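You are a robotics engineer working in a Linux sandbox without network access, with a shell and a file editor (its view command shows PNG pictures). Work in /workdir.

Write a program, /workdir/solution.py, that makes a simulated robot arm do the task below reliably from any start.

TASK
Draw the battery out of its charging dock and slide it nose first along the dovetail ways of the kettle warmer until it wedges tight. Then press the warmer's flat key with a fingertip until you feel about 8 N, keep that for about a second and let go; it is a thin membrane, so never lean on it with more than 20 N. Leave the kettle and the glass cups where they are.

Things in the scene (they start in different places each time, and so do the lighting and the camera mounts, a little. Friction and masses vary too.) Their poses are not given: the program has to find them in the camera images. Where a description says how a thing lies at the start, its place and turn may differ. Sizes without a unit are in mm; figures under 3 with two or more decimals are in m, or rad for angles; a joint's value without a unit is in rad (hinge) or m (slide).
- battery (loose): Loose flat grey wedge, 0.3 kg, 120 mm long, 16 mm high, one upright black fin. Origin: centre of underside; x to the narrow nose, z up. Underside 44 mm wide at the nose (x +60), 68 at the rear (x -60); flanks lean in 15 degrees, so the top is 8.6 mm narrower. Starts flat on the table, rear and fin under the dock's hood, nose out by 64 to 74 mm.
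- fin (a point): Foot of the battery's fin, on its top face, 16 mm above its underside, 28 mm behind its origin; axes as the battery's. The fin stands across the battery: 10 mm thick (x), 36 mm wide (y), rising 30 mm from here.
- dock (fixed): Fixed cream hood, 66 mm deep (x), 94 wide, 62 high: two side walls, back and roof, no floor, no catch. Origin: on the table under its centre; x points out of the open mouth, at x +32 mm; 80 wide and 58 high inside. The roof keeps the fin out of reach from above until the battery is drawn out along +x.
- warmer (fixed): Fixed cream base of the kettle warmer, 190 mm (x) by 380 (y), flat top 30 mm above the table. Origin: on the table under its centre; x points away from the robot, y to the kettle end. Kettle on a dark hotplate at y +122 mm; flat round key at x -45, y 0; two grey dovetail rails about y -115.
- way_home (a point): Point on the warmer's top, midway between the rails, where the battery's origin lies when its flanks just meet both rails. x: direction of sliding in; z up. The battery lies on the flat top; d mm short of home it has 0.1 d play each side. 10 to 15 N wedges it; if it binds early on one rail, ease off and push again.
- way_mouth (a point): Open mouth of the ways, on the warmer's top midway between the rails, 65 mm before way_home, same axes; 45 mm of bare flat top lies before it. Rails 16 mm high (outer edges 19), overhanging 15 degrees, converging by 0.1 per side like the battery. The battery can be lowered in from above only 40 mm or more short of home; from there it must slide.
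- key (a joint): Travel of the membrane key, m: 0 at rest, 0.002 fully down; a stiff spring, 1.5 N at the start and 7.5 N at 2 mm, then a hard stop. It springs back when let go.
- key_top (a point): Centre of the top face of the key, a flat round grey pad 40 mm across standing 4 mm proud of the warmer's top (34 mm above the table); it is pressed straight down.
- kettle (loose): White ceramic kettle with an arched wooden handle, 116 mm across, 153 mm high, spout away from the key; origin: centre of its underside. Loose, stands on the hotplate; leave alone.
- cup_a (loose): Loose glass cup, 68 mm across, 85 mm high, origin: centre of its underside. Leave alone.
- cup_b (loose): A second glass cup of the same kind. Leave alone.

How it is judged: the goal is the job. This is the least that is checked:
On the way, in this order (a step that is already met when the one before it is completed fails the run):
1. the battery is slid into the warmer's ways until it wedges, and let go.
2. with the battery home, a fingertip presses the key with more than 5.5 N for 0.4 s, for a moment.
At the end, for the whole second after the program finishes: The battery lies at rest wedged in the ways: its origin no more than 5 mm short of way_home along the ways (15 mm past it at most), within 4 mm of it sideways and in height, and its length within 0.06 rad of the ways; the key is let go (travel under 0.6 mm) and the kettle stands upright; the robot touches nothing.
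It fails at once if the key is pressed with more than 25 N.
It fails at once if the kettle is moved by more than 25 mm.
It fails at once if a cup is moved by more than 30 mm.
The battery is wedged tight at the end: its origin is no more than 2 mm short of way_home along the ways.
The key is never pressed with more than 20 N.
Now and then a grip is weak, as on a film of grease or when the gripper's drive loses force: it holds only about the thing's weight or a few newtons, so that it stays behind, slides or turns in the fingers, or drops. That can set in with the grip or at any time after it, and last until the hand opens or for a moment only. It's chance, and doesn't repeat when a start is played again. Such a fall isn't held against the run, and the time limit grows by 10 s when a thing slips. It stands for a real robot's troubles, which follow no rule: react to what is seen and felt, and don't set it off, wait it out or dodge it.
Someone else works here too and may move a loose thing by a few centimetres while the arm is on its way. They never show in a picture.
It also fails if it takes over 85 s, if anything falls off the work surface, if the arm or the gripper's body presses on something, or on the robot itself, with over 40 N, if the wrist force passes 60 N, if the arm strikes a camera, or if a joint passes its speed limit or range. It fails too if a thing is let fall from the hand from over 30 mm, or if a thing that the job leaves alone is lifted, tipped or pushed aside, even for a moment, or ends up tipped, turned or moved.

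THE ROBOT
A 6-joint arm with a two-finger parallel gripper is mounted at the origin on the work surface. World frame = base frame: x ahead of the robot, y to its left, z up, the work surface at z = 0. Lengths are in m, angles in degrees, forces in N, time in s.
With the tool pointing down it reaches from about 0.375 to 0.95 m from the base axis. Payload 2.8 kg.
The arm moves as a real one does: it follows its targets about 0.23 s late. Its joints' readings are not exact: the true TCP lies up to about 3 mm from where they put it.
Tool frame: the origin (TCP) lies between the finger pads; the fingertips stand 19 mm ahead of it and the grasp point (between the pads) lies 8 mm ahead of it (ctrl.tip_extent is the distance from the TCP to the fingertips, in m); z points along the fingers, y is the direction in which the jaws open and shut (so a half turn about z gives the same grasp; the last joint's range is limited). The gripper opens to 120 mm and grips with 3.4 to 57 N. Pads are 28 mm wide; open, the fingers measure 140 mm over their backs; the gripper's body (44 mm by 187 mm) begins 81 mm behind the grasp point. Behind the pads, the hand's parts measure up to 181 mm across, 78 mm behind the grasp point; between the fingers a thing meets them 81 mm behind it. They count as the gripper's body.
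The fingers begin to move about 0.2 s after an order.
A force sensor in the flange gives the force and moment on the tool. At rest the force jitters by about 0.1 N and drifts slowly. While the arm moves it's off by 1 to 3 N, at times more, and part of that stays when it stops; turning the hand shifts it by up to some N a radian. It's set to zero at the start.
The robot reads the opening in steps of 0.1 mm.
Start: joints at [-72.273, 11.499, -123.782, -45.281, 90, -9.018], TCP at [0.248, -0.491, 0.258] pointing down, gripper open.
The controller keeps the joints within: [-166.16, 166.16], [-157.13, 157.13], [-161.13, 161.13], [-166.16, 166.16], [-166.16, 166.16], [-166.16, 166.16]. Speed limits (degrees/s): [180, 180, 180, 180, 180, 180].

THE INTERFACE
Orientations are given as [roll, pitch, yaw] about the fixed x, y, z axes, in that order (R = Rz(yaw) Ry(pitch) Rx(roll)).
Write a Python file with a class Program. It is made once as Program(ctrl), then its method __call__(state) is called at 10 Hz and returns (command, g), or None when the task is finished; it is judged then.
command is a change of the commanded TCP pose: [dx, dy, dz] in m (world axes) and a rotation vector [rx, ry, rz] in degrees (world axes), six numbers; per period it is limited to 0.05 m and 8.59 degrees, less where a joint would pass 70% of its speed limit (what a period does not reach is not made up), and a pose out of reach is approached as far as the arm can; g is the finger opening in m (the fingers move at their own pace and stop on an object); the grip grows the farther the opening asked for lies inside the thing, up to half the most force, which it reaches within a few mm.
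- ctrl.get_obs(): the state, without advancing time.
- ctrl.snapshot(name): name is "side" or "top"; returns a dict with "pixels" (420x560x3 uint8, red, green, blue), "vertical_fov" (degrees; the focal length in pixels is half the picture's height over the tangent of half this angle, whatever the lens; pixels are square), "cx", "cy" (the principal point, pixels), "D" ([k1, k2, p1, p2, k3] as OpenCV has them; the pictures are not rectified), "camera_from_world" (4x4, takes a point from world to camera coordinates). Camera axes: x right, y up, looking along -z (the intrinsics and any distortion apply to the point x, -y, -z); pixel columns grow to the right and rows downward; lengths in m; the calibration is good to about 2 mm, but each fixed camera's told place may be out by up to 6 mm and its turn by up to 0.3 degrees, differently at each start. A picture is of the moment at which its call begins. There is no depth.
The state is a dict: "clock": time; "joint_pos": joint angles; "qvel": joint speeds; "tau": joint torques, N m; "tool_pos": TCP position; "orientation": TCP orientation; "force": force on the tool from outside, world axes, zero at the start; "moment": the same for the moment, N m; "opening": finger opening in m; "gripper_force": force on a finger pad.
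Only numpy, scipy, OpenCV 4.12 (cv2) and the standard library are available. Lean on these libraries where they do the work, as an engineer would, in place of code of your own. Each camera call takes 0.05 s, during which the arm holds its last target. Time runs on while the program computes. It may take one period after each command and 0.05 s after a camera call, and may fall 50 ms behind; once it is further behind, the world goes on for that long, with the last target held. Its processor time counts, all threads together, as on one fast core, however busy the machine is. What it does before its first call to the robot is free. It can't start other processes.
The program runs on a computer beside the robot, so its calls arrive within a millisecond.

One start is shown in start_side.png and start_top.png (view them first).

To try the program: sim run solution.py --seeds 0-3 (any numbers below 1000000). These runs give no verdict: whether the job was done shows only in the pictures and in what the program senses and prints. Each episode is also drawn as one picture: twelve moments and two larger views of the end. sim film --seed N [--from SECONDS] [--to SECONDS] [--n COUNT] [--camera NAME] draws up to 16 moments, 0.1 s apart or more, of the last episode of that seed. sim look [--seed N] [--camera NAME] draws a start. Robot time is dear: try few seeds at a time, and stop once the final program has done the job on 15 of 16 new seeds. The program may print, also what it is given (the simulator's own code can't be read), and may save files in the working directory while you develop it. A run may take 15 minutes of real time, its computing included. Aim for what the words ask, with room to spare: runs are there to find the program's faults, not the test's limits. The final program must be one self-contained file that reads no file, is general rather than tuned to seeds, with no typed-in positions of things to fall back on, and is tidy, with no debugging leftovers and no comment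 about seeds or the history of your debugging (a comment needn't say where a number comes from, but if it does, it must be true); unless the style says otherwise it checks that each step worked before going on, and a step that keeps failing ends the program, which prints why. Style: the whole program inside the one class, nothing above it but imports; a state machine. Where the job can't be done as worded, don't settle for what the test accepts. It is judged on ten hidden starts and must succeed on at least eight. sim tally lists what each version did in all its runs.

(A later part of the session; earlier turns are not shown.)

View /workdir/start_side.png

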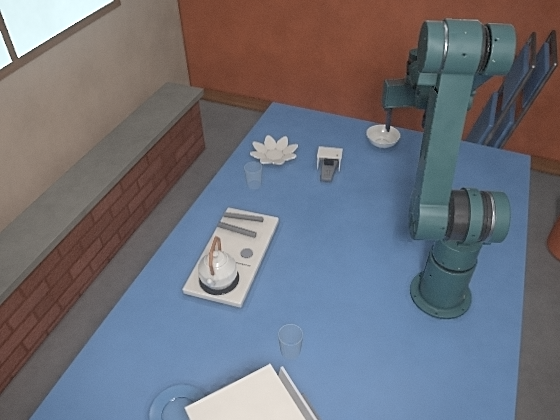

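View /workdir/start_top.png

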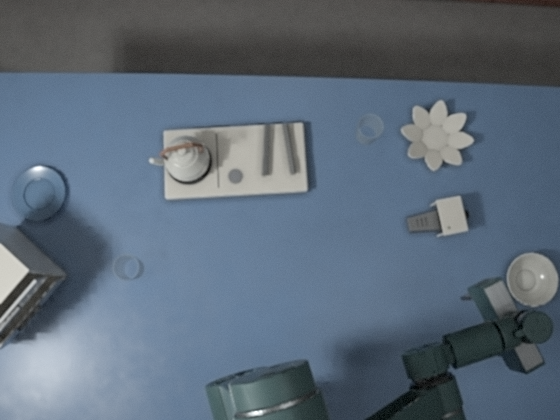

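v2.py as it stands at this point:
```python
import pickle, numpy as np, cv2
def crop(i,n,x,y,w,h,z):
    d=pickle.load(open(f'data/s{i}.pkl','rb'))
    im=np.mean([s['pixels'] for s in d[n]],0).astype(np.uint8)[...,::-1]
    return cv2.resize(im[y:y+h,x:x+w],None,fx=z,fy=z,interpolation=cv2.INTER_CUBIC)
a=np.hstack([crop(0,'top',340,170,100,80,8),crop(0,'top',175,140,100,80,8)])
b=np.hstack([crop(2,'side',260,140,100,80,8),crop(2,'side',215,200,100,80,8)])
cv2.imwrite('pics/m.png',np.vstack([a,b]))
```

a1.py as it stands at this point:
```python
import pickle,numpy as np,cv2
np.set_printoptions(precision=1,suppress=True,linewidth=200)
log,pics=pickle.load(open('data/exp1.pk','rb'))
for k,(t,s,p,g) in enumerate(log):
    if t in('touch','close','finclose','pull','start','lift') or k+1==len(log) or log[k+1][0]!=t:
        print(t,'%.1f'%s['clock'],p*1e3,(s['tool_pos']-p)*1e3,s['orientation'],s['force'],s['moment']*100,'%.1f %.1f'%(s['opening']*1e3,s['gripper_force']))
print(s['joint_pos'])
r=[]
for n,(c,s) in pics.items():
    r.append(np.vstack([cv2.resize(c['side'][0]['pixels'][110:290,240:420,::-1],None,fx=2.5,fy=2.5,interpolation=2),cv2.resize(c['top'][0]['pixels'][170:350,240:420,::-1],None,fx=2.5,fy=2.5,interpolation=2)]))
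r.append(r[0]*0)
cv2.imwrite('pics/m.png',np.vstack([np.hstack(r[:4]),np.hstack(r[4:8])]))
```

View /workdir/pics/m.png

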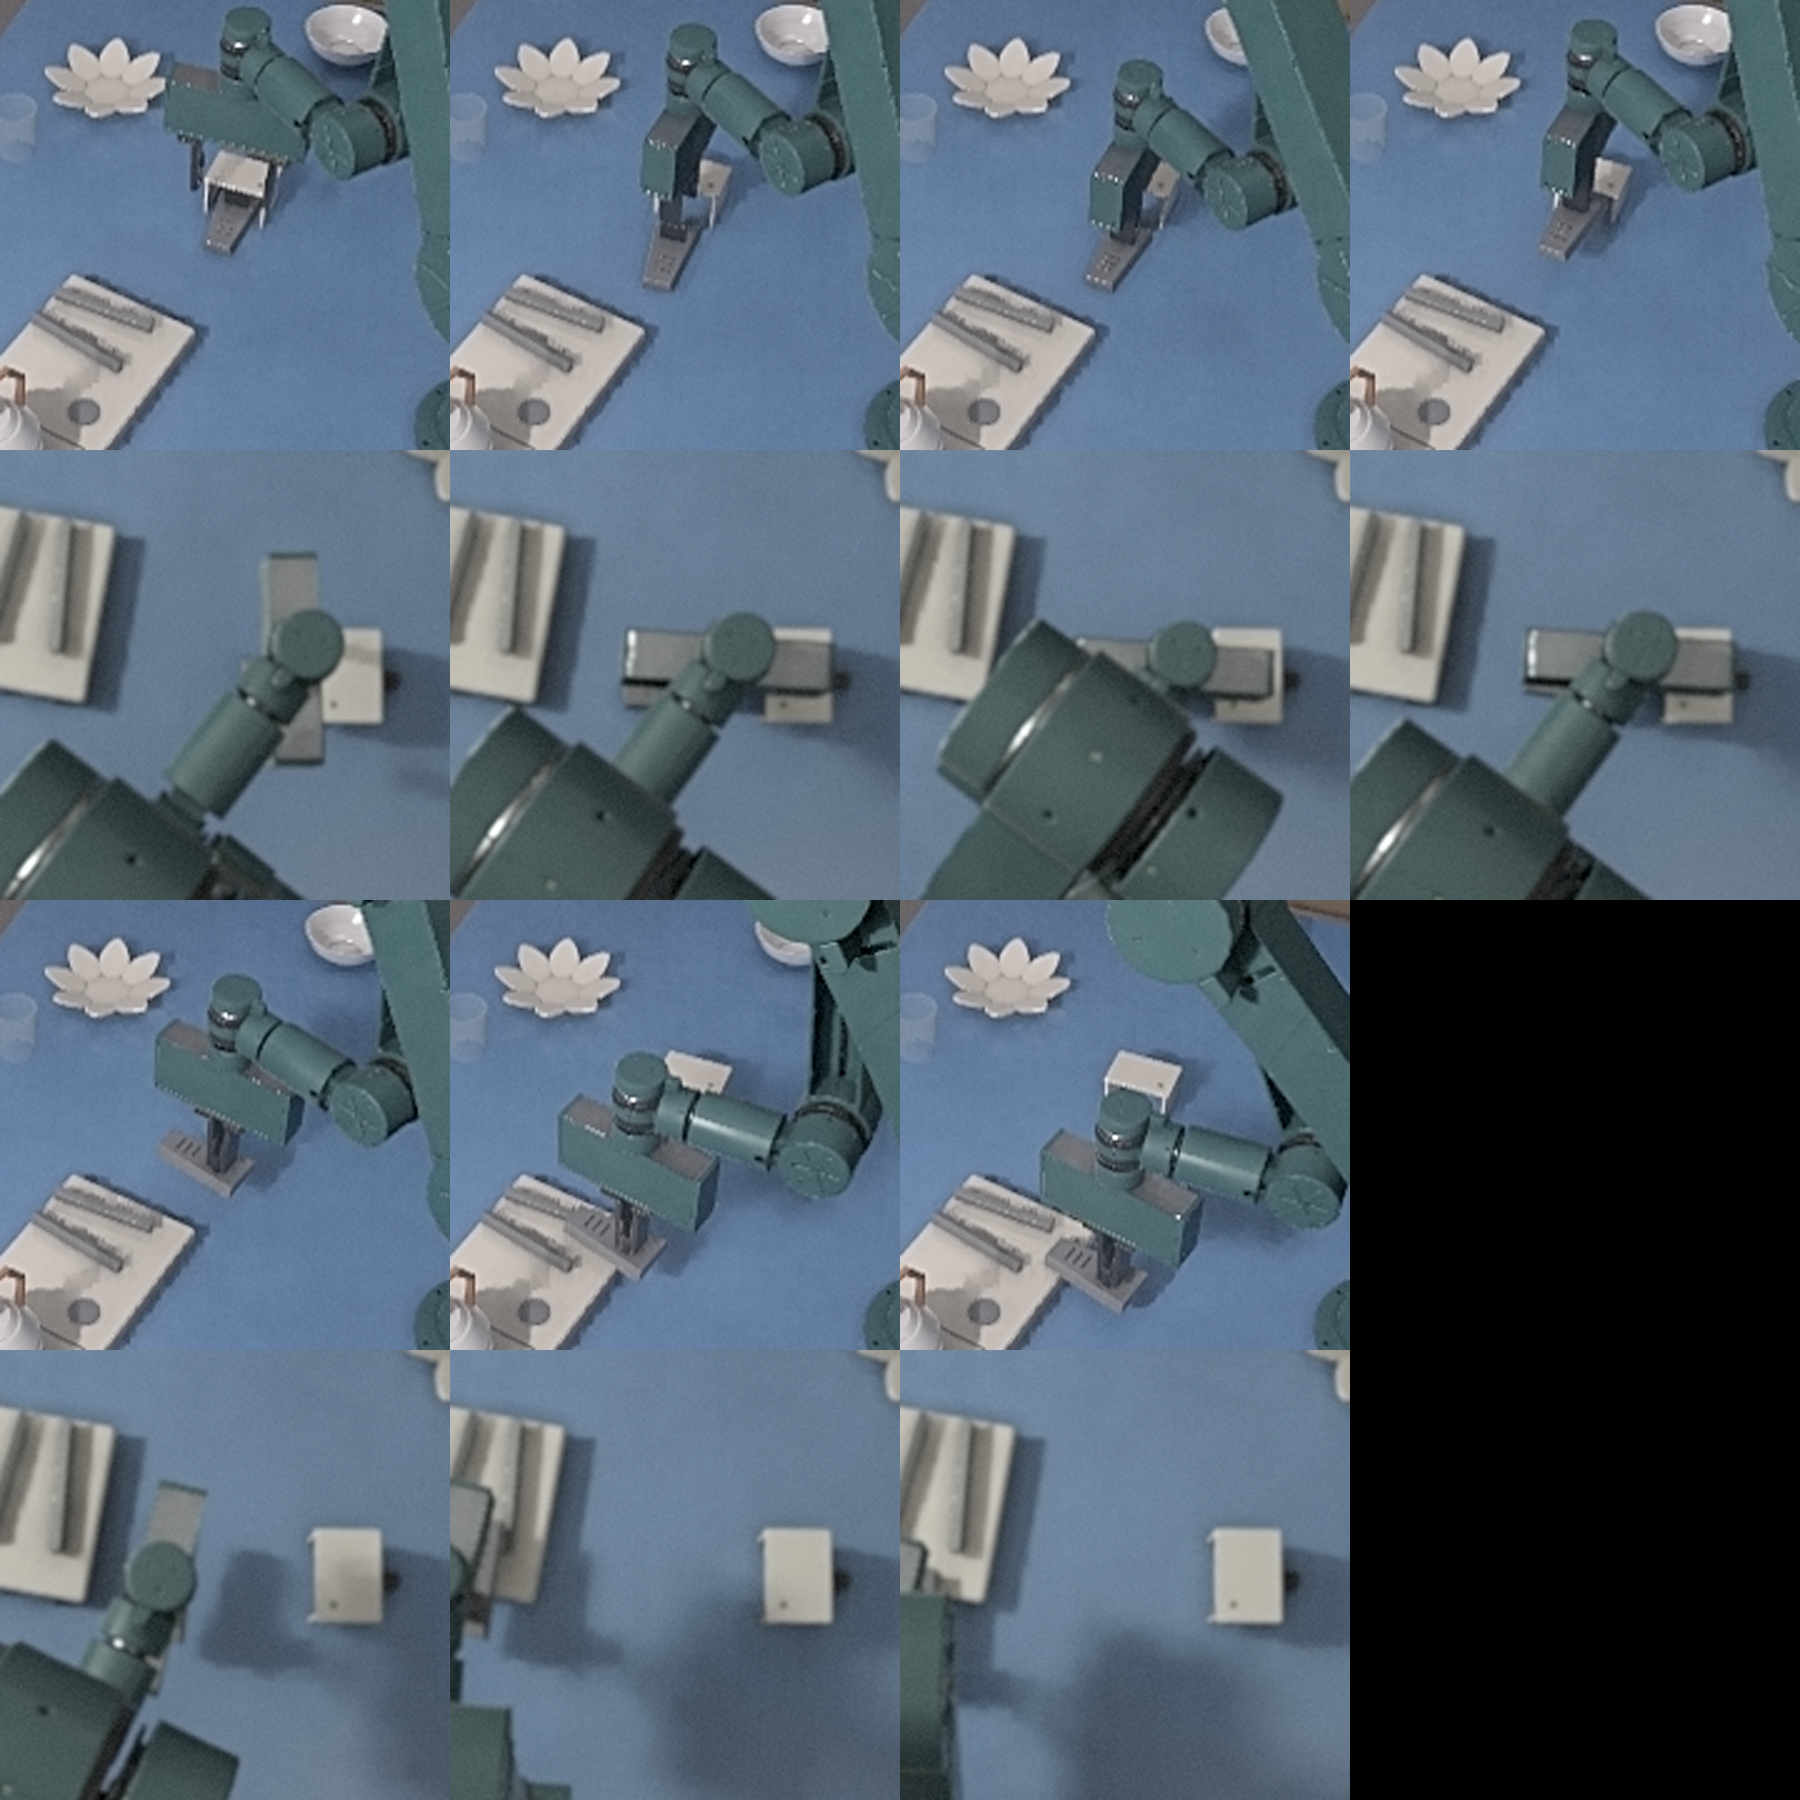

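```bash
cd /workdir; cat > solution.py <<'E'
import cv2
import numpy as np
from scipy.optimize import least_squares
from scipy.spatial.transform import Rotation


class Program:
    """Moves the battery from its dock into the warmer's ways, then presses the key.

    A state machine: each state is a generator that yields one command per period
    and returns the name of the next state (None ends the program).

        survey -> find -> draw -> pick -> carry -> lower -> push -> inspect -> press
        on trouble: (put_down ->) retreat -> find

    A pose is [x, y, z, roll, pitch, yaw] in m and rad.
    """

    PERIOD = 0.1
    MAX_VISITS = 5              # a state entered more often than this keeps failing
    UP = np.array([0.0, 0.0, 1.0])

    # In the battery's frame.
    FIN_X = -0.028
    FIN_THICKNESS = 0.010
    NOSE_GRIP = np.array([0.033, 0.0, 0.005])       # where the fingertips go
    FIN_GRIP = np.array([FIN_X, 0.0, 0.021])
    # In the dock's frame.
    MOUTH_X = 0.032
    # In the warmer's frame.
    HOME = np.array([0.015, -0.115, 0.030])
    KEY = np.array([-0.045, 0.0, 0.034])

    CARRY_HEIGHT = 0.064        # of the battery's underside; the rails reach 0.049
    ENTRY = 0.086               # set down this short of home, its weight over the warmer
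    FIN_OPENING = 0.042
    CAGE_OPENING = 0.016        # the fin is free to centre itself between the pads
    WEDGE_FORCE = 13.0
    KEY_FORCE = 8.0

    # Corner indices of a solid's faces, anticlockwise from outside.
    FACES = np.array([[4, 5, 6, 7], [0, 1, 5, 4], [1, 2, 6, 5],
                      [2, 3, 7, 6], [3, 0, 4, 7], [3, 2, 1, 0]])
    COLOUR_BLUR = 2.3           # px by which colour is softer than brightness in the pictures

    def __init__(self, ctrl):
        cv2.setNumThreads(1)
        self.ctrl = ctrl
        self.body = self.prism([(60, 22), (-60, 34), (-60, -34), (60, -22)], 0,
                               [(60, 17.7), (-60, 29.7), (-60, -29.7), (60, -17.7)], 16)
        self.fin = self.box(-33, -23, -18, 18, 16, 46)
        self.hood = self.box(-34, 32, -47, 47, 0, 62)
        self.base = self.box(-95, 95, -190, 190, 0, 30)
        self.kettle = self.box(-60, 60, 60, 200, 30, 150)
        self.rails = []
        for side in (-1, 1):
            foot = [(x, -115 + side * y) for x, y in
                    [(-50, 34.5), (90, 20.5), (90, 32.5), (-50, 46.5)]][::side]
            self.rails.append(self.prism(foot, 30, [(x, y - side * 4.3) for x, y in foot], 47))

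        self.mount = {"top": np.eye(4), "side": np.eye(4)}      # corrections to the cameras
        self.white = {}                 # tint of the warmer's top in each camera
        self.bias = np.zeros(3)         # where the arm finds a thing, less where it is seen
        self.warmer = self.dock = self.battery = None
        self.obs = self.pos = self.rot = self.opening = self.park = None
        self.flip = 0.0                 # half turn of the hand chosen for the fin
        self.visits = {}
        self.trouble = "none"
        self.machine = self.run()

    def __call__(self, state):
        self.obs = state
        command = next(self.machine, None)
        return None if command is None else (command, self.opening)

    def run(self):
        self.sync()
        self.opening = self.obs["opening"]
        self.park = self.pos, self.rot
        state = "survey"
        while state:
            self.visits[state] = self.visits.get(state, 0) + 1
            if self.visits[state] > self.MAX_VISITS:
                self.say(f"giving up: '{state}' keeps failing; last trouble: {self.trouble}")
                return
            state = yield from getattr(self, "state_" + state)()

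    def say(self, text):
        print(f"[{self.obs['clock']:5.1f} s] {text}")

    def fault(self, why, next_state):
        self.trouble = why
        self.say(f"{why} -> {next_state}")
        return next_state

    # ------------------------------------------------------------------ states

    def state_survey(self):
        """Find the warmer and the dock, and make the two cameras agree on them."""
        yield from self.wait(0.1)
        top, side = self.look("top"), self.look("side")
        warmer = self.find_warmer(top)
        if warmer is None:
            return self.fault("no warmer in sight", "survey")
        for view in (top, side):
            inside = self.outline(view, self.placed(warmer, [self.base]), -6)
            self.white[view["name"]] = np.percentile(view["tint"][inside], 70)
        dock = self.find_dock(top)
        if dock is None:
            return self.fault("no dock in sight", "survey")
        warmers = [self.fit_warmer(view, warmer) for view in (top, side)]
        docks = [self.fit_dock(view, dock) for view in (top, side)]
        self.reconcile((top, side), warmers, docks)
        self.battery = self.offset(self.dock, [0.041, 0, 0])
        return "find"

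    def state_find(self):
        """With the arm parked, find the battery and decide what it needs next."""
        yield from self.wait(0.1)
        pose = self.find_battery([self.look("top"), self.look("side")], self.battery)
        if pose is None:
            return self.fault("no upright battery in sight", "find")
        self.battery = pose
        if self.in_ways(pose):
            yield from self.hover(*self.fin_grasp(pose), self.FIN_OPENING)
            yield from self.move(*self.fin_grasp(pose), speed=0.06)
            return "push"
        return "draw" if self.draw_distance(pose, 0.006) > 0 else "pick"

    def state_draw(self):
        """Take the nose by its flanks and pull until the battery is clear of the hood."""
        if not (yield from self.approach(self.nose_grasp, 0.080)):
            return self.fault("the battery is not where it was", "retreat")
        yield from self.grip(0.025)
        width = self.obs["opening"]
        if not 0.038 < width < 0.056:
            return self.fault("missed the battery's nose", "retreat")
        pull = self.draw_distance(self.battery, 0.016) * self.heading(self.dock)
        tare = self.force()
        free = yield from self.move(self.pos + pull, speed=0.06,
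                                    stop=lambda: np.linalg.norm((self.force() - tare)[:2]) > 15)
        yield from self.settle()
        held = abs(self.obs["opening"] - width) < 0.002
        nose = self.pos
        yield from self.grip(0.070)
        yield from self.move(self.pos + 0.055 * self.UP)
        if not free:
            return self.fault("the battery stuck on its way out", "retreat")
        self.battery[:3] += pull
        pose = self.track_battery(self.battery)
        if pose is None:
            return self.fault("lost sight of the battery", "retreat")
        self.battery = pose
        if held:    # the jaws centred the nose, which shows the cameras' error across it
            across = np.cross(self.UP, self.heading(pose))
            error = (nose - self.place(pose, self.NOSE_GRIP) - self.bias) @ across
            self.bias += np.clip(error, -0.008, 0.008) * across
        if self.draw_distance(pose, 0.006) > 0:
            return self.fault("the battery stayed behind", "draw")
        self.say("battery drawn out")
        return "pick"

    def state_pick(self):
        """Take the fin by its flat faces, which squares the battery to the hand."""
        self.choose_flip()
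        if not (yield from self.approach(self.fin_grasp, self.FIN_OPENING)):
            return self.fault("the battery is not where it was", "retreat")
        yield from self.grip(0.0)
        if not self.holding():
            return self.fault("missed the fin", "retreat")
        if self.battery[2] == 0:
            self.refine_bias(0.015, 1.0)
        rise = max(self.CARRY_HEIGHT - self.held_pose()[2], 0.03)
        yield from self.move(self.pos + rise * self.UP, stop=self.dropped)
        if not self.holding():
            return self.lost_grip()
        return "carry"

    def state_carry(self):
        """Stop beside the warmer to see how the battery hangs, then go over the ways."""
        entry = self.offset(self.warmer, self.HOME + [-self.ENTRY, 0, 0])
        entry[2] = self.CARRY_HEIGHT
        beside = self.offset(entry, [0, -0.125, 0])
        if self.battery[2] > 0:
            beside[2] = self.held_pose()[2]
        yield from self.move(*self.fin_grasp(beside), speed=0.25, stop=self.dropped)
        yield from self.settle()
        if not self.holding():
            return self.lost_grip()
        if not self.refine_bias(0.005, 0.5):
            return self.fault("the battery has shifted in the fingers", "put_down")
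        yield from self.move(*self.fin_grasp(entry), speed=0.25, stop=self.dropped)
        yield from self.settle()
        return "lower" if self.holding() else self.lost_grip()

    def state_lower(self):
        """Set the battery down between the rails, stepping aside if it meets one."""
        start = self.pos
        tare, tare_moment = self.force(), np.array(self.obs["moment"])
        floor = self.pos[2] - (self.held_pose()[2] - self.HOME[2])

        def touching():
            return self.force()[2] - tare[2] > 3.0 or self.dropped()

        for height, speed in ((0.023, 0.05), (0.003, 0.014), (-0.005, 0.004)):
            if not (yield from self.creep(-self.UP, self.pos[2] - floor - height, speed, touching)):
                break
        if self.obs["opening"] < 0.007:
            return self.lost_grip()
        if self.obs["tool_pos"][2] - floor > 0.008:
            roll = (self.obs["moment"] - tare_moment) @ self.heading(self.warmer)
            step = -np.sign(roll) * 0.004 * np.cross(self.UP, self.heading(self.warmer))
            self.bias += step
            yield from self.move(start, speed=0.08)
            yield from self.move(start + step)
            yield from self.settle()
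            return self.fault("the battery came down on a rail", "lower")
        self.battery = self.held_pose()
        self.say("battery set down in the ways")
        return "push"

    def state_push(self):
        """Slide the battery home with the rear pad; push again until it gives no more."""
        yield from self.grip(self.CAGE_OPENING)
        ahead = self.heading(self.warmer)
        home = self.fin_grasp(self.offset(self.warmer, self.HOME))[0]
        home = home + ahead * (self.CAGE_OPENING - self.FIN_THICKNESS) / 2
        last = np.inf
        for _ in range(6):
            yield from self.settle()
            tare = self.force()
            for _ in range(150):
                load = (tare - self.force()) @ ahead
                short = (home - self.pos) @ ahead
                if load > self.WEDGE_FORCE - 1 or short < -0.02:
                    break
                speed = np.clip(0.8 * short, 0.004, 0.03) if last == np.inf else 0.004
                if load > 4:
                    speed = min(0.0003 * (self.WEDGE_FORCE + 1 - load), speed)
                yield self.step(self.pos + ahead * speed * self.PERIOD)
            yield from self.wait(0.3)
            load = (tare - self.force()) @ ahead
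            short = (home - self.obs["tool_pos"]) @ ahead
            wedged = load > 10 and last - short < 0.0005
            last = short
            yield from self.move(np.array(self.obs["tool_pos"]) - 0.002 * ahead)
            if wedged or short < -0.015:
                break
        self.battery = self.offset(self.warmer, self.HOME - [short, 0, 0])
        yield from self.grip(0.030)
        yield from self.move(self.pos + 0.07 * self.UP)
        if not wedged:
            return self.fault("the battery does not wedge", "retreat")
        self.say(f"battery wedged with {load:.1f} N")
        return "inspect"

    def state_inspect(self):
        """See that the battery lies at home."""
        yield from self.settle()
        home = self.offset(self.warmer, self.HOME)
        pose = self.track_battery(home)
        if pose is None or not self.in_ways(pose):
            return self.fault("the battery is not seen in the ways", "retreat")
        self.battery = pose
        short = -self.local(home, pose[:3])[0]
        if short > 0.005:
            return self.fault(f"the battery is {short * 1000:.0f} mm short of home", "retreat")
        return "press"

    def state_press(self):
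        """Press the key with one fingertip; a slight lean keeps the other one clear."""
        self.opening = 0.060
        ahead = self.heading(self.warmer)
        lean = Rotation.from_rotvec(np.radians(3) * np.cross(ahead, self.UP))
        rot = lean * self.fin_grasp(self.warmer)[1]
        finger = lean.apply(-(self.opening / 2 + 0.004) * ahead - self.ctrl.tip_extent * self.UP)
        contact = self.place(self.warmer, self.KEY) + self.bias - finger
        yield from self.move(np.append(contact[:2], max(self.pos[2], contact[2] + 0.04)), rot)
        yield from self.move(contact + 0.007 * self.UP, speed=0.1)
        yield from self.settle()
        tare = yield from self.mean_force()
        yield from self.creep(-self.UP, 0.014, 0.004, lambda: self.force()[2] - tare[2] > 1.2)
        loads = []
        while len(loads) < 60 and self.pos[2] > contact[2] - 0.008:
            loads.append(self.force()[2] - tare[2])
            pressed = len(loads) > 10 and np.abs(np.array(loads[-11:]) - self.KEY_FORCE).max() < 1
            if pressed or loads[-1] > 14:
                break
            yield self.step(self.pos - self.UP * 3e-5 * (self.KEY_FORCE - loads[-1]))
        else:
            pressed = False
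        yield from self.move(contact + 0.05 * self.UP, speed=0.1)
        yield from self.settle()
        if not pressed:
            return self.fault("no steady press on the key", "press")
        self.say(f"key held for 1 s with {np.mean(loads[-11:]):.1f} N; done")
        return None

    def state_put_down(self):
        """Feel the way down with a battery that hangs badly, to take it afresh."""
        yield from self.settle()
        tare = self.force()

        def touching():
            return self.force()[2] - tare[2] > 3.0 or self.obs["opening"] < 0.007

        yield from self.creep(-self.UP, self.held_pose()[2] + 0.003, 0.012, touching)
        self.battery = self.held_pose()
        return "retreat"

    def state_retreat(self):
        """Let go and park the arm out of the cameras' way."""
        yield from self.grip(max(self.obs["opening"] + 0.012, 0.030))
        yield from self.move(np.append(self.pos[:2], max(self.pos[2], 0.14)))
        yield from self.move(*self.park, arc=True)
        yield from self.settle()
        return "find"

    # ------------------------------------------------------- grasps and checks

    def grasp(self, pose, fingertips, turn):
        """TCP position and rotation that put the fingertips at a point of the battery."""
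        rot = Rotation.from_euler("xyz", pose[3:]) * Rotation.from_euler("xyz", [np.pi, 0, turn])
        return self.place(pose, fingertips + self.ctrl.tip_extent * self.UP) + self.bias, rot

    def nose_grasp(self, pose):
        turn = min((0.0, np.pi), key=lambda t: abs(self.wrist_angle(pose, t)))
        return self.grasp(pose, self.NOSE_GRIP, turn)

    def fin_grasp(self, pose):
        return self.grasp(pose, self.FIN_GRIP, self.flip - np.pi / 2)

    def wrist_angle(self, pose, turn):
        """About what the last joint reads with the hand over a pose, turned against it."""
        return self.wrap(np.arctan2(pose[1], pose[0]) - pose[5] - turn)

    def choose_flip(self):
        """Of the two grasps on the fin, take the one that spares the last joint's range."""
        def strain(flip):
            return max(abs(self.wrist_angle(pose, flip - np.pi / 2))
                       for pose in (self.battery, self.warmer))
        self.flip = min((0.0, np.pi), key=strain)

    def held_pose(self):
        """Where the cameras should see a battery held squarely by its fin."""
        in_hand = Rotation.from_euler("xyz", [np.pi, 0, self.flip - np.pi / 2])
        rot = self.tool_rotation() * in_hand.inv()
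        reach = rot.apply(self.FIN_GRIP + self.ctrl.tip_extent * self.UP)
        return np.r_[self.obs["tool_pos"] - reach - self.bias, rot.as_euler("xyz")]

    def holding(self):
        return abs(self.obs["opening"] - self.FIN_THICKNESS) < 0.002

    def dropped(self):
        return not self.holding()

    def lost_grip(self):
        self.battery = self.held_pose()
        if self.obs["opening"] > self.FIN_THICKNESS:
            return self.fault("the battery has turned in the fingers", "put_down")
        return self.fault("the battery slipped out of the fingers", "retreat")

    def refine_bias(self, tolerance, weight):
        """Compare the held battery with its picture; False if they differ too much."""
        expected = self.held_pose()
        seen = self.track_battery(expected)
        if seen is None or np.linalg.norm(seen[:2] - expected[:2]) > tolerance:
            return False
        self.bias[:2] += weight * (expected - seen)[:2]
        return abs(self.wrap(seen[5] - expected[5])) < 0.12

    def draw_distance(self, pose, clearance):
        """How far the battery must go for its rear to clear the dock's mouth."""
        rear = self.local(self.dock, self.place(pose, self.body[1:3]))
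        if abs(rear[:, 1].mean()) > 0.05 or rear[:, 0].max() < -0.04:
            return 0.0
        return self.MOUTH_X + clearance - rear[:, 0].min()

    def in_ways(self, pose):
        x, y, z = self.local(self.warmer, pose[:3]) - self.HOME
        square = np.abs(self.wrap(pose[3:] - self.warmer[3:])).max() < 0.15
        return square and -0.1 < x < 0.02 and abs(y) < 0.012 and abs(z) < 0.006

    def hover(self, pos, rot, opening):
        """Go above a grasp, high over the dock and the cups if it is far away."""
        self.opening = opening
        if np.linalg.norm((pos - self.pos)[:2]) > 0.01:
            far = np.linalg.norm((pos - self.pos)[:2]) > 0.1
            height = max(0.13 if far else 0.10, pos[2] + 0.06)
            above = pos - rot.apply(self.UP) * (height - pos[2])
            if self.pos[2] < height - 0.01:
                yield from self.move(np.append(self.pos[:2], height))
            yield from self.move(above, rot, arc=far)
        yield from self.settle()

    def approach(self, grasp, opening):
        """Put the open fingers around a grasp, after a last look for a battery that moved."""
        for _ in range(3):
            yield from self.hover(*grasp(self.battery), opening)
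            pose = self.track_battery(self.battery)
            if pose is None:
                return False
            moved = np.linalg.norm(pose[:2] - self.battery[:2]) > 0.006
            if not moved and abs(self.wrap(pose[5] - self.battery[5])) < 0.1:
                break
            self.say("the battery has moved; following it")
            self.battery = pose
        else:
            return False
        pos, rot = grasp(self.battery)
        tare = self.force()

        def blocked():
            return self.force()[2] - tare[2] > 7

        for gap, speed in ((0.026, 0.15), (0.0, 0.03)):
            if not (yield from self.move(pos - gap * rot.apply(self.UP), rot, speed, blocked)):
                return False
        yield from self.settle()
        return not blocked()

    # ------------------------------------------------------------------ motion

    def force(self):
        return np.array(self.obs["force"])

    def tool_rotation(self):
        return Rotation.from_euler("xyz", self.obs["orientation"], degrees=True)

    def sync(self):
        """Take the measured pose for the commanded one, so the next move makes up any loss."""
        self.pos, self.rot = np.array(self.obs["tool_pos"]), self.tool_rotation()

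    def step(self, pos, rot=None):
        rot = self.rot if rot is None else rot
        command = np.r_[pos - self.pos, (rot * self.rot.inv()).as_rotvec(degrees=True)]
        self.pos, self.rot = pos, rot
        return command

    def wait(self, seconds):
        for _ in range(round(seconds / self.PERIOD)):
            yield np.zeros(6)

    def settle(self):
        yield from self.wait(0.3)
        for _ in range(12):
            before = np.array(self.obs["tool_pos"])
            yield np.zeros(6)
            if np.linalg.norm(self.obs["tool_pos"] - before) < 0.0003:
                break
        self.sync()

    def mean_force(self):
        readings = []
        for _ in range(3):
            yield np.zeros(6)
            readings.append(self.force())
        return np.mean(readings, axis=0)

    def grip(self, opening):
        self.opening = opening
        yield from self.wait(0.7)

    def halt(self):
        """Call back the part of the motion that the lagging arm has not made yet."""
        yield self.step(np.array(self.obs["tool_pos"]), self.tool_rotation())

    def move(self, pos, rot=None, speed=0.4, stop=None, arc=False):
        """Smooth move, straight or in an arc about the base; False if stop() ended it."""
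        start, start_rot = self.pos, self.rot
        turn = np.zeros(3) if rot is None else (rot * start_rot.inv()).as_rotvec()
        if abs(turn[2]) > 1:        # go the way round that the last joint's range allows
            swing = self.wrap(np.arctan2(pos[1], pos[0]) - np.arctan2(start[1], start[0]))
            if abs(np.radians(self.obs["joint_pos"][5]) + swing - turn[2]) > np.pi:
                turn *= 1 - 2 * np.pi / np.linalg.norm(turn)
        distance = np.linalg.norm(pos - start)
        duration = max(np.pi / 2 * distance / speed, 2.2 * np.sqrt(distance),
                       np.pi / 2 * np.linalg.norm(turn) / np.radians(78), self.PERIOD)
        count = int(np.ceil(duration / self.PERIOD))
        radii = np.hypot(*start[:2]), np.hypot(*pos[:2])
        for share in 0.5 - 0.5 * np.cos(np.pi * np.arange(1, count + 1) / count):
            point = start + share * (pos - start)
            if arc:
                point[:2] *= np.interp(share, (0, 1), radii) / np.hypot(*point[:2])
            yield self.step(point, Rotation.from_rotvec(share * turn) * start_rot)
            if stop and stop():
                yield from self.halt()
                return False
        return True

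    def creep(self, direction, distance, speed, stop):
        """Move at an even speed; False if stop() ended it."""
        count = max(1, int(np.ceil(distance / speed / self.PERIOD)))
        for _ in range(count):
            yield self.step(self.pos + direction * distance / count)
            if stop():
                yield from self.halt()
                return False
        return True

    # ---------------------------------------------------------------- geometry

    @staticmethod
    def prism(foot, z0, top, z1):
        """A solid's eight corners, in m, from two anticlockwise outlines in mm."""
        return np.array([(*p, z0) for p in foot] + [(*p, z1) for p in top]) / 1000

    def box(self, x0, x1, y0, y1, z0, z1):
        outline = [(x1, y1), (x0, y1), (x0, y0), (x1, y0)]
        return self.prism(outline, z0, outline, z1)

    @staticmethod
    def place(pose, points):
        return Rotation.from_euler("xyz", pose[3:]).apply(points) + pose[:3]

    @staticmethod
    def local(pose, points):
        return Rotation.from_euler("xyz", pose[3:]).inv().apply(points - pose[:3])

    def placed(self, pose, solids):
        return [self.place(pose, solid) for solid in solids]

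    def offset(self, pose, shift):
        return np.r_[self.place(pose, shift), pose[3:]]

    @staticmethod
    def heading(pose):
        return np.array([np.cos(pose[5]), np.sin(pose[5]), 0.0])

    @staticmethod
    def wrap(angle):
        return (angle + np.pi) % (2 * np.pi) - np.pi

    @staticmethod
    def grid(xs, ys, z):
        """Points on a level plane, shaped (len(xs), len(ys), 3)."""
        return np.stack(np.broadcast_arrays(np.array(xs)[:, None], np.array(ys), z), axis=-1)

    def hand_solids(self):
        """The fingers and the gripper's body, where the cameras see them."""
        gap = self.obs["opening"] * 500
        solids = [self.box(-14, 14, gap, gap + 11, -75, 19),
                  self.box(-14, 14, -gap - 11, -gap, -75, 19),
                  self.box(-24, 24, -95, 95, -150, -72)]
        pose = np.r_[self.obs["tool_pos"] - self.bias, np.radians(self.obs["orientation"])]
        return self.placed(pose, solids)

    # ------------------------------------------------------------------ vision

    def look(self, name):
        """A picture as brightness and tint. The tint is 0 on the table, lit or in shadow."""
        shot = self.ctrl.snapshot(name)
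        rgb = shot["pixels"].astype(np.float32)
        focal = len(rgb) / 2 / np.tan(np.radians(shot["vertical_fov"]) / 2)
        view = {"name": name, "D": np.array(shot["D"], float),
                "K": np.array([[focal, 0, shot["cx"]], [0, focal, shot["cy"]], [0, 0, 1]]),
                "T": self.mount[name] @ np.diag([1, -1, -1, 1]) @ shot["camera_from_world"]}
        reach = self.grid(np.arange(0.3, 0.85, 0.02), np.arange(-0.5, 0.5, 0.02), 0.0)
        table = np.median(self.sample(view, rgb, reach), axis=(0, 1))
        grey = cv2.cvtColor(rgb, cv2.COLOR_RGB2GRAY)
        soft = rgb + (cv2.GaussianBlur(grey, (0, 0), self.COLOUR_BLUR) - grey)[..., None]
        tint = (soft[..., 0] - table[0] / table[2] * soft[..., 2]) / (table[2] - table[0])
        view["tint"] = cv2.GaussianBlur(tint, (0, 0), 0.7)
        view["light"] = cv2.GaussianBlur(grey, (0, 0), 0.7) / table.mean()
        return view

    @staticmethod
    def pinhole(camera, points):
        local = points @ camera[:3, :3].T + camera[:3, 3]
        return local[..., :2] / local[..., 2:]

    def project(self, view, points):
        k1, k2, p1, p2, k3 = view["D"]
        x, y = np.moveaxis(self.pinhole(view["T"], points), -1, 0)
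        r2 = x * x + y * y
        radial = 1 + r2 * (k1 + r2 * (k2 + r2 * k3)) + 2 * (p1 * y + p2 * x)
        bent = np.stack([x * radial + p2 * r2, y * radial + p1 * r2], axis=-1)
        return (bent * view["K"][0, 0] + view["K"][:2, 2]).astype(np.float32)

    def sample(self, view, image, points):
        return cv2.remap(image, self.project(view, points), None, cv2.INTER_LINEAR)

    def outline(self, view, solids, grow=0):
        """Mask of the solids in the picture, grown (or shrunk) by some pixels."""
        mask = np.zeros(view["tint"].shape, np.uint8)
        for solid in solids:
            corners = np.rint(self.project(view, solid)).astype(np.int32)
            cv2.fillConvexPoly(mask, cv2.convexHull(corners), 1)
        disc = cv2.getStructuringElement(cv2.MORPH_ELLIPSE, (2 * abs(grow) + 1,) * 2)
        return (cv2.dilate if grow > 0 else cv2.erode)(mask, disc) > 0

    def shades(self, view, hidden=()):
        """How cream, grey, black and table-like each pixel is: -1 to 1, 0 where hidden."""
        tint = view["tint"] / self.white[view["name"]]
        cream = np.clip((tint - 0.68) / 0.1, -1, 1)
        table = np.clip((0.22 - tint) / 0.1, -1, 1)
        black = np.clip((0.45 - view["light"]) / 0.15, -1, 1)
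        shown = ~self.outline(view, hidden)
        return cream * shown, -np.maximum(cream, table) * shown, black * shown, table * shown

    def search(self, view, probes, centre, span, yaws, cell):
        """Best level pose for probes (picture, points of the thing at one height, weight)."""
        margin = int(max(np.abs(points).max() for _, points, _ in probes) * 1.5 / cell) + 1
        half = [int(s / cell) for s in span]
        xs, ys = (c + cell * np.arange(-n - margin, n + margin + 1) for c, n in zip(centre, half))
        rows, cols = 2 * half[0] + 1, 2 * half[1] + 1
        layers = []
        for image, points, weight in probes:
            points = points.reshape(-1, 3)
            plane = self.sample(view, image, self.grid(xs, ys, centre[2] + points[0, 2]))
            layers.append((plane * np.float32(weight / len(points)), points))
        best, pose = -np.inf, None
        for yaw in yaws:
            score = np.zeros((rows, cols), np.float32)
            turn = Rotation.from_euler("z", yaw)
            for plane, points in layers:
                for i, j in np.rint(turn.apply(points)[:, :2] / cell).astype(int) + margin:
                    score += plane[i:i + rows, j:j + cols]
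            _, peak, _, (j, i) = cv2.minMaxLoc(score)
            if peak > best:
                best, pose = peak, np.array([xs[i + margin], ys[j + margin], centre[2], 0, 0, yaw])
        return best, pose

    def border(self, x0, x1, y0, y1, z, count):
        """Points along the four sides of a rectangle: +y, -y, -x, +x."""
        xs, ys = np.linspace(x0, x1, count), np.linspace(y0, y1, count)
        return np.concatenate([self.grid(xs, [y1, y0], z).swapaxes(0, 1),
                               self.grid([x0, x1], ys, z)])

    def find_warmer(self, view):
        solid = np.clip((view["tint"] - 0.55) / 0.4, -1, 1)
        probes = [(solid, self.border(-0.088, 0.088, -0.183, 0.183, 0.03, 12), 0.5),
                  (-solid, self.border(-0.107, 0.107, -0.202, 0.202, 0.03, 12), 0.5)]
        score, pose = self.search(view, probes, (0.6, 0, 0), (0.25, 0.5),
                                  np.radians(np.arange(-60, 61, 2.5)), 0.005)
        return pose if score > 0.5 else None

    def find_dock(self, view):
        cream, grey, _, table = self.shades(view, self.hand_solids())
        probes = [(cream, self.border(-0.026, 0.024, -0.039, 0.039, 0.062, 5), 0.35),
                  (table, self.border(-0.052, 0.02, -0.072, 0.072, 0.05, 5)[:3], 0.2),
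                  (grey, self.grid([0.06, 0.075, 0.09], [-0.013, 0, 0.013], 0.014), 0.3),
                  (table, self.grid([0.07, 0.085, 0.1], [-0.042, 0.042], 0.008), 0.15)]
        score, pose = self.search(view, probes, (0.52, 0, 0), (0.32, 0.62),
                                  np.radians(np.arange(0, 360, 8)), 0.005)
        return pose if score > 0.6 else None

    def fit_warmer(self, view, pose):
        return self.fit([view], [self.base], pose, rim=True,
                        hidden=self.placed(pose, self.rails + [self.kettle]))

    def fit_dock(self, view, pose):
        battery = self.place(self.offset(pose, [0.041, 0, 0]), self.body)
        return self.fit([view], [self.hood], pose, behind=[battery])

    def reconcile(self, views, warmers, docks):
        """Share out the cameras' disagreement as the likeliest errors of their mounts."""
        marks = np.array([[self.place(w, self.HOME), self.place(d, 0.05 * self.UP)]
                          for w, d in zip(warmers, docks)])

        def unpack(x):
            mounts = np.array([np.eye(4)] * 2)
            mounts[:, :3, 3] = 0.0035 * x[:6].reshape(2, 3)
            mounts[:, :3, :3] = Rotation.from_rotvec(0.003 * x[6:12].reshape(2, 3)).as_matrix()
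            return mounts, np.c_[0.005 * x[12:].reshape(2, 2), np.zeros(2)]

        def misfit(x):
            mounts, shift = unpack(x)
            errors = [self.pinhole(m @ v["T"], marks[0] + shift) - self.pinhole(v["T"], seen)
                      for m, v, seen in zip(mounts, views, marks)]
            return np.r_[x[:12], np.ravel(errors) / 0.0003]

        mounts, shift = unpack(least_squares(misfit, np.zeros(16)).x)
        self.mount = {view["name"]: mount for view, mount in zip(views, mounts)}
        self.warmer = warmers[0] + np.r_[shift[0], 0, 0, 0]
        self.dock = docks[0] + np.r_[shift[1], 0, 0, 0]

    def scenery(self):
        """What lies behind the battery in a picture, and what may hide it."""
        return {"behind": self.placed(self.warmer, [self.base] + self.rails),
                "hidden": [self.place(self.dock, self.hood), self.place(self.warmer, self.kettle)]
                + self.hand_solids()}

    def search_battery(self, view, centre, span, yaws):
        _, grey, black, _ = self.shades(view, self.scenery()["hidden"])
        xs = np.array([-0.052, -0.008, 0.007, 0.022, 0.037, 0.052])
        inside = self.grid(xs, [-0.0085, 0, 0.0085], 0.014)
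        inside[..., 1] *= (2 - xs / 0.12)[:, None]
        xs = np.linspace(-0.055, 0.055, 6)
        around = np.r_[[(x, s * (0.039 - 0.1 * x), 0.008) for x in xs for s in (-1, 1)],
                       self.grid([-0.072, 0.072], [-0.014, 0, 0.014], 0.008).reshape(-1, 3)]
        fin = self.grid([self.FIN_X], np.linspace(-0.012, 0.012, 5), 0.038)
        probes = [(grey, inside, 0.45), (-grey, around, 0.3), (black, fin, 0.25)]
        return self.search(view, probes, centre, (span, span), yaws, 0.003)

    def find_battery(self, views, near):
        """The battery's pose from both cameras: on the table, on the warmer or leaning on it."""
        score, pose = self.search_battery(views[0], (*near[:2], 0), 0.15,
                                          np.radians(np.arange(0, 360, 8)))
        if score < 0.3:
            return None
        solids, scenery = [self.body, self.fin], self.scenery()
        x, y, _ = np.abs(self.local(self.warmer, self.place(pose, self.body[:4]))).T
        if not np.any((x < 0.1) & (y < 0.195)):
            return self.fit(views[:1], solids, pose, **scenery)
        ray = np.linalg.inv(views[0]["T"])[:3, 3] - pose[:3]
        starts = [pose + np.r_[ray / ray[2] * z, 0, 0, 0] for z in (0.0, 0.015, 0.03, 0.045)]
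        pose = max(starts, key=lambda p: self.search_battery(views[1], p[:3], 0.004, [p[5]])[0])
        pose = self.fit(views, solids, pose, free=range(6), **scenery)
        for level in (0.0, self.HOME[2]):
            if abs(pose[2] - level) < 0.005 and np.abs(pose[3:5]).max() < 0.1:
                pose[2:5] = level, 0, 0
        return pose if np.abs(pose[3:5]).max() < 0.7 else None

    def track_battery(self, near):
        """The battery's pose from the side camera, which sees it under the hand."""
        view = self.look("side")
        pose = near
        if np.abs(near[3:5]).max() < 0.05:
            span = 0.012 if self.in_ways(near) else 0.06
            score, pose = self.search_battery(view, near[:3], span,
                                              near[5] + np.radians(np.arange(-30, 31, 5)))
            if score < 0.25:
                return None
        return self.fit([view], [self.body, self.fin], pose, **self.scenery())

    def cover(self, view, rays, solid):
        """For each face of a solid that looks at the camera, its share of each pixel."""
        corners = (self.pinhole(view["T"], solid) * view["K"][0, 0])[self.FACES]
        edges = np.roll(corners, -1, axis=1) - corners
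        normals = np.stack([-edges[..., 1], edges[..., 0]], axis=-1)
        front = (normals * corners).sum(axis=(1, 2)) > 0
        normals = (normals / np.linalg.norm(normals, axis=-1, keepdims=True))[front]
        reach = (normals * corners[front]).sum(axis=-1, keepdims=True)
        outside = normals.astype(np.float32) @ rays - reach.astype(np.float32)
        return np.maximum(0, 1 - (0.5 + 0.5 * np.tanh(0.8 * outside)).sum(axis=1))

    def comparer(self, view, solids, pose, behind, hidden, rim):
        """A function of the pose: the drawn scene less the picture, near the thing.

        Each face's brightness and each solid's tint are fitted to the picture. The outline
        is judged by tint, which shadows leave alone, and inner edges by brightness.
        """
        own = self.placed(pose, solids)
        x, y, w, h = cv2.boundingRect(self.outline(view, own, 10).astype(np.uint8))
        window = np.s_[y:y + h, x:x + w]
        pixels = np.mgrid[x:x + w, y:y + h].T.reshape(-1, 1, 2).astype(np.float32)
        rays = cv2.undistortPoints(pixels, view["K"], view["D"])[:, 0].T * np.float32(view["K"][0, 0])
        shown = ~self.outline(view, hidden, 1)
        if rim:
            shown &= ~self.outline(view, own, -7)
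        near = (self.outline(view, own, 6) & shown)[window].ravel()
        inner = (self.outline(view, own, -1) & shown)[window].ravel()
        tint, light = view["tint"][window].ravel(), view["light"][window].ravel()
        back, front = ([c for c in (self.cover(view, rays, s) for s in group) if c.sum() > 3]
                       for group in (behind, hidden))

        def regress(columns, values):
            gram = (columns @ columns.T).astype(float) + 0.01 * np.eye(len(columns))
            return np.linalg.solve(gram, columns @ values).astype(np.float32)

        def compare(trial):
            covers = back + [self.cover(view, rays, s) for s in self.placed(trial, solids)] + front
            layers, clear = [], np.ones(w * h, np.float32)
            for cover in reversed(covers):
                layers.append(cover * clear)
                clear = clear * np.maximum(0, 1 - cover.sum(axis=0))
            faces = np.vstack(layers + [clear])
            lit = faces * regress(faces, light)[:, None]
            parts = np.add.reduceat(lit, np.cumsum([0] + [len(layer) for layer in layers]))
            soft = np.array([cv2.GaussianBlur(part.reshape(h, w), (0, 0), self.COLOUR_BLUR).ravel()
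                             for part in parts])[:, near]
            return np.r_[regress(soft, tint[near]) @ soft - tint[near],
                         0.5 * (lit.sum(axis=0) - light)[inner]]

        return compare

    def fit(self, views, solids, pose, free=(0, 1, 5), behind=(), hidden=(), rim=False):
        """Refine a pose until the drawn solids match the pictures."""
        axes = np.diag([0.001] * 3 + [0.015] * 3)[list(free)]
        for _ in range(2):
            comparers = [self.comparer(v, solids, pose, behind, hidden, rim) for v in views]

            def misfit(x):
                return np.concatenate([compare(pose + x @ axes) for compare in comparers])

            def slopes(x):
                here = misfit(x)
                return np.array([(misfit(x + dx) - here) / 0.2 for dx in 0.2 * np.eye(len(x))]).T

            found = least_squares(misfit, np.zeros(len(axes)), slopes, loss="soft_l1",
                                  f_scale=0.06, x_scale=4.0, ftol=2e-3, max_nfev=8)
            pose = pose + found.x @ axes
        return pose
E
cat > off.py <<'E'
import pickle,time,sys,numpy as np,cv2
from solution import Program
np.set_printoptions(precision=1,suppress=True,linewidth=200)
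U=np.array([1000,1000,1000,57.3,57.3,57.3])
class C:
    tip_extent=.019
    def snapshot(s,n): return s.d[n][0]
def start(d):
    c=C();c.d=d;P=Program(c);P.obs=d['st'];P.sync();P.opening=.12
    o=P.search;P.sc=[]
    def s(*a):
        r=o(*a);P.sc.append(r[0]);return r
    P.search=s
    list(P.state_survey());return P,c
if __name__=='__main__':
  for i in range(int(sys.argv[1])):
    d=pickle.load(open(f'data/s{i}.pkl','rb'));t=time.process_time()
    P,c=start(d);t1=time.process_time()
    b=P.find_battery([P.look('top'),P.look('side')],P.battery);t2=time.process_time()
    b2=P.track_battery(b);t3=time.process_time()
    rel=lambda b:np.r_[P.local(P.dock,b[:3])[:2]*1e3,P.wrap(b[5]-P.dock[5])*57.3]
    print(i,(P.warmer*U)[[0,1,5]],(P.dock*U)[[0,1,5]],rel(b),rel(b2)-rel(b),'sc',np.array(P.sc)*10,'t',np.array([t1-t,t2-t1,t3-t2])*10,np.array(list(P.white.values())))
  P,c=start(pickle.load(open('data/s11.pkl','rb')))
  log,pics=pickle.load(open('data/exp1.pk','rb'))
  for n in('grip','lift','stage','over','reach'):
    c.d,P.obs=pics[n];P.flip=0
    e=P.held_pose();s=P.track_battery(e);print(n,e*U,None if s is None else (s-e)*U,P.sc[-1])
E
export OMP_NUM_THREADS=1 OPENBLAS_NUM_THREADS=1; python3 off.py 12
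```

```text
0 [629.8 182.7 -11.1] [ 537.2 -354.6   65. ] [47.8 -2.6 -3.7] [-2.5  1.8  3.5] sc [ 9.2 10.   5.7  4.9] t [18.9  3.5  2.1] [1.4 1.4]
1 [505.7 168.6  10. ] [ 552.6 -381.9  114.8] [40.5  2.3 -0.1] [-1.9  0.4  0.7] sc [9.2 9.6 5.2 4.5] t [17.1  3.5  2.8] [1.4 1.2]
2 [618.6 112.8  -9.4] [ 562.5 -347.2   78.5] [44.4  0.6 -0.6] [-4.5  1.3  1.1] sc [9.4 9.9 5.6 4.7] t [16.8  3.2  2. ] [1.4 1.4]
3 [528.7 162.3   1.9] [ 451.2 -358.3  100.9] [43.9  0.5  2.3] [-5.  -0.1 -1.8] sc [9.5 9.8 5.4 4.8] t [13.5  3.3  2.7] [1.4 1.3]
4 [641.6 154.9  -9.9] [ 523.8 -438.5  104.3] [42.5  1.4 -0.6] [-5.4 -0.1 -0.7] sc [ 9.2 10.   5.3  4.6] t [13.   2.8  2.1] [1.4 1.3]
5 [596.2 214.3  -5.4] [ 447.8 -374.4   63.4] [44.1  2.2  1.4] [-3.6  1.3 -0.6] sc [8.9 9.7 5.5 4.6] t [13.5  3.1  2.1] [1.4 1.3]
6 [571.5 192.4  -2.6] [ 489.6 -399.5  124.3] [39.2  2.   0.8] [-5.   0.  -0.3] sc [9.3 9.4 5.  4.8] t [14.9  3.7  2.1] [1.5 1.4]
7 [507.  231.2  -6. ] [ 545.3 -463.    72.8] [42.   0.5 -1.4] [-3.9 -0.7  4.6] sc [9.1 9.5 5.3 4.6] t [16.8  4.4  2.3] [1.4 1.3]
8 [575.6 147.5   6.5] [ 358.1 -434.3   52. ] [41.1 -1.7  0.2] [-1.7  1.1  0.1] sc [9.4 9.9 5.4 4.4] t [14.1  3.7  2.3] [1.4 1.4]
9 [554.9 193.3   6. ] [ 519.6 -470.1   51.4] [38.6  1.3  0.2] [ 0.7 -0.1  3.4] sc [9.  9.7 4.9 4.5] t [15.   3.1  2.7] [1.5 1.3]
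10 [586.3  54.3  -8.3] [ 408.8 -443.2   56.6] [44.1  0.4  1.2] [-0.3  1.   2.6] sc [ 9.3 10.   5.5  4.6] t [15.8  3.7  2.8] [1.4 1.2]
11 [511.9 151.9 -10.7] [ 407.1 -289.    88.8] [47.3 -0.8  0.8] [-6.4 -1.3 -0.8] sc [9.5 9.9 5.6 5. ] t [20.1  3.5  2.2] [1.4 1.3]
grip [ 404.3 -168.4   -0.5   -0.     0.    84.9] [ 5.8 -2.6  0.   0.  -0.   1.8] 0.602321982383728
lift [ 404.1 -168.4   59.4    0.     0.    84.9] [ 4.6 -4.6  0.  -0.  -0.   1.2] 0.5704302191734314
stage [405.1 -96.   59.4   0.   -0.  -15.1] [ 1.2 -7.9  0.  -0.   0.   1.6] 0.648766279220581
over [409.2  50.5  59.4   0.    0.  -15.1] [ 1.3 -7.7  0.  -0.  -0.   2. ] 0.569866418838501
reach [362.3  66.9  35.3  -0.3   0.5 -15.1] [ 0.5 -7.7  0.   0.3 -0.5  0.9] 0.5541456937789917
```

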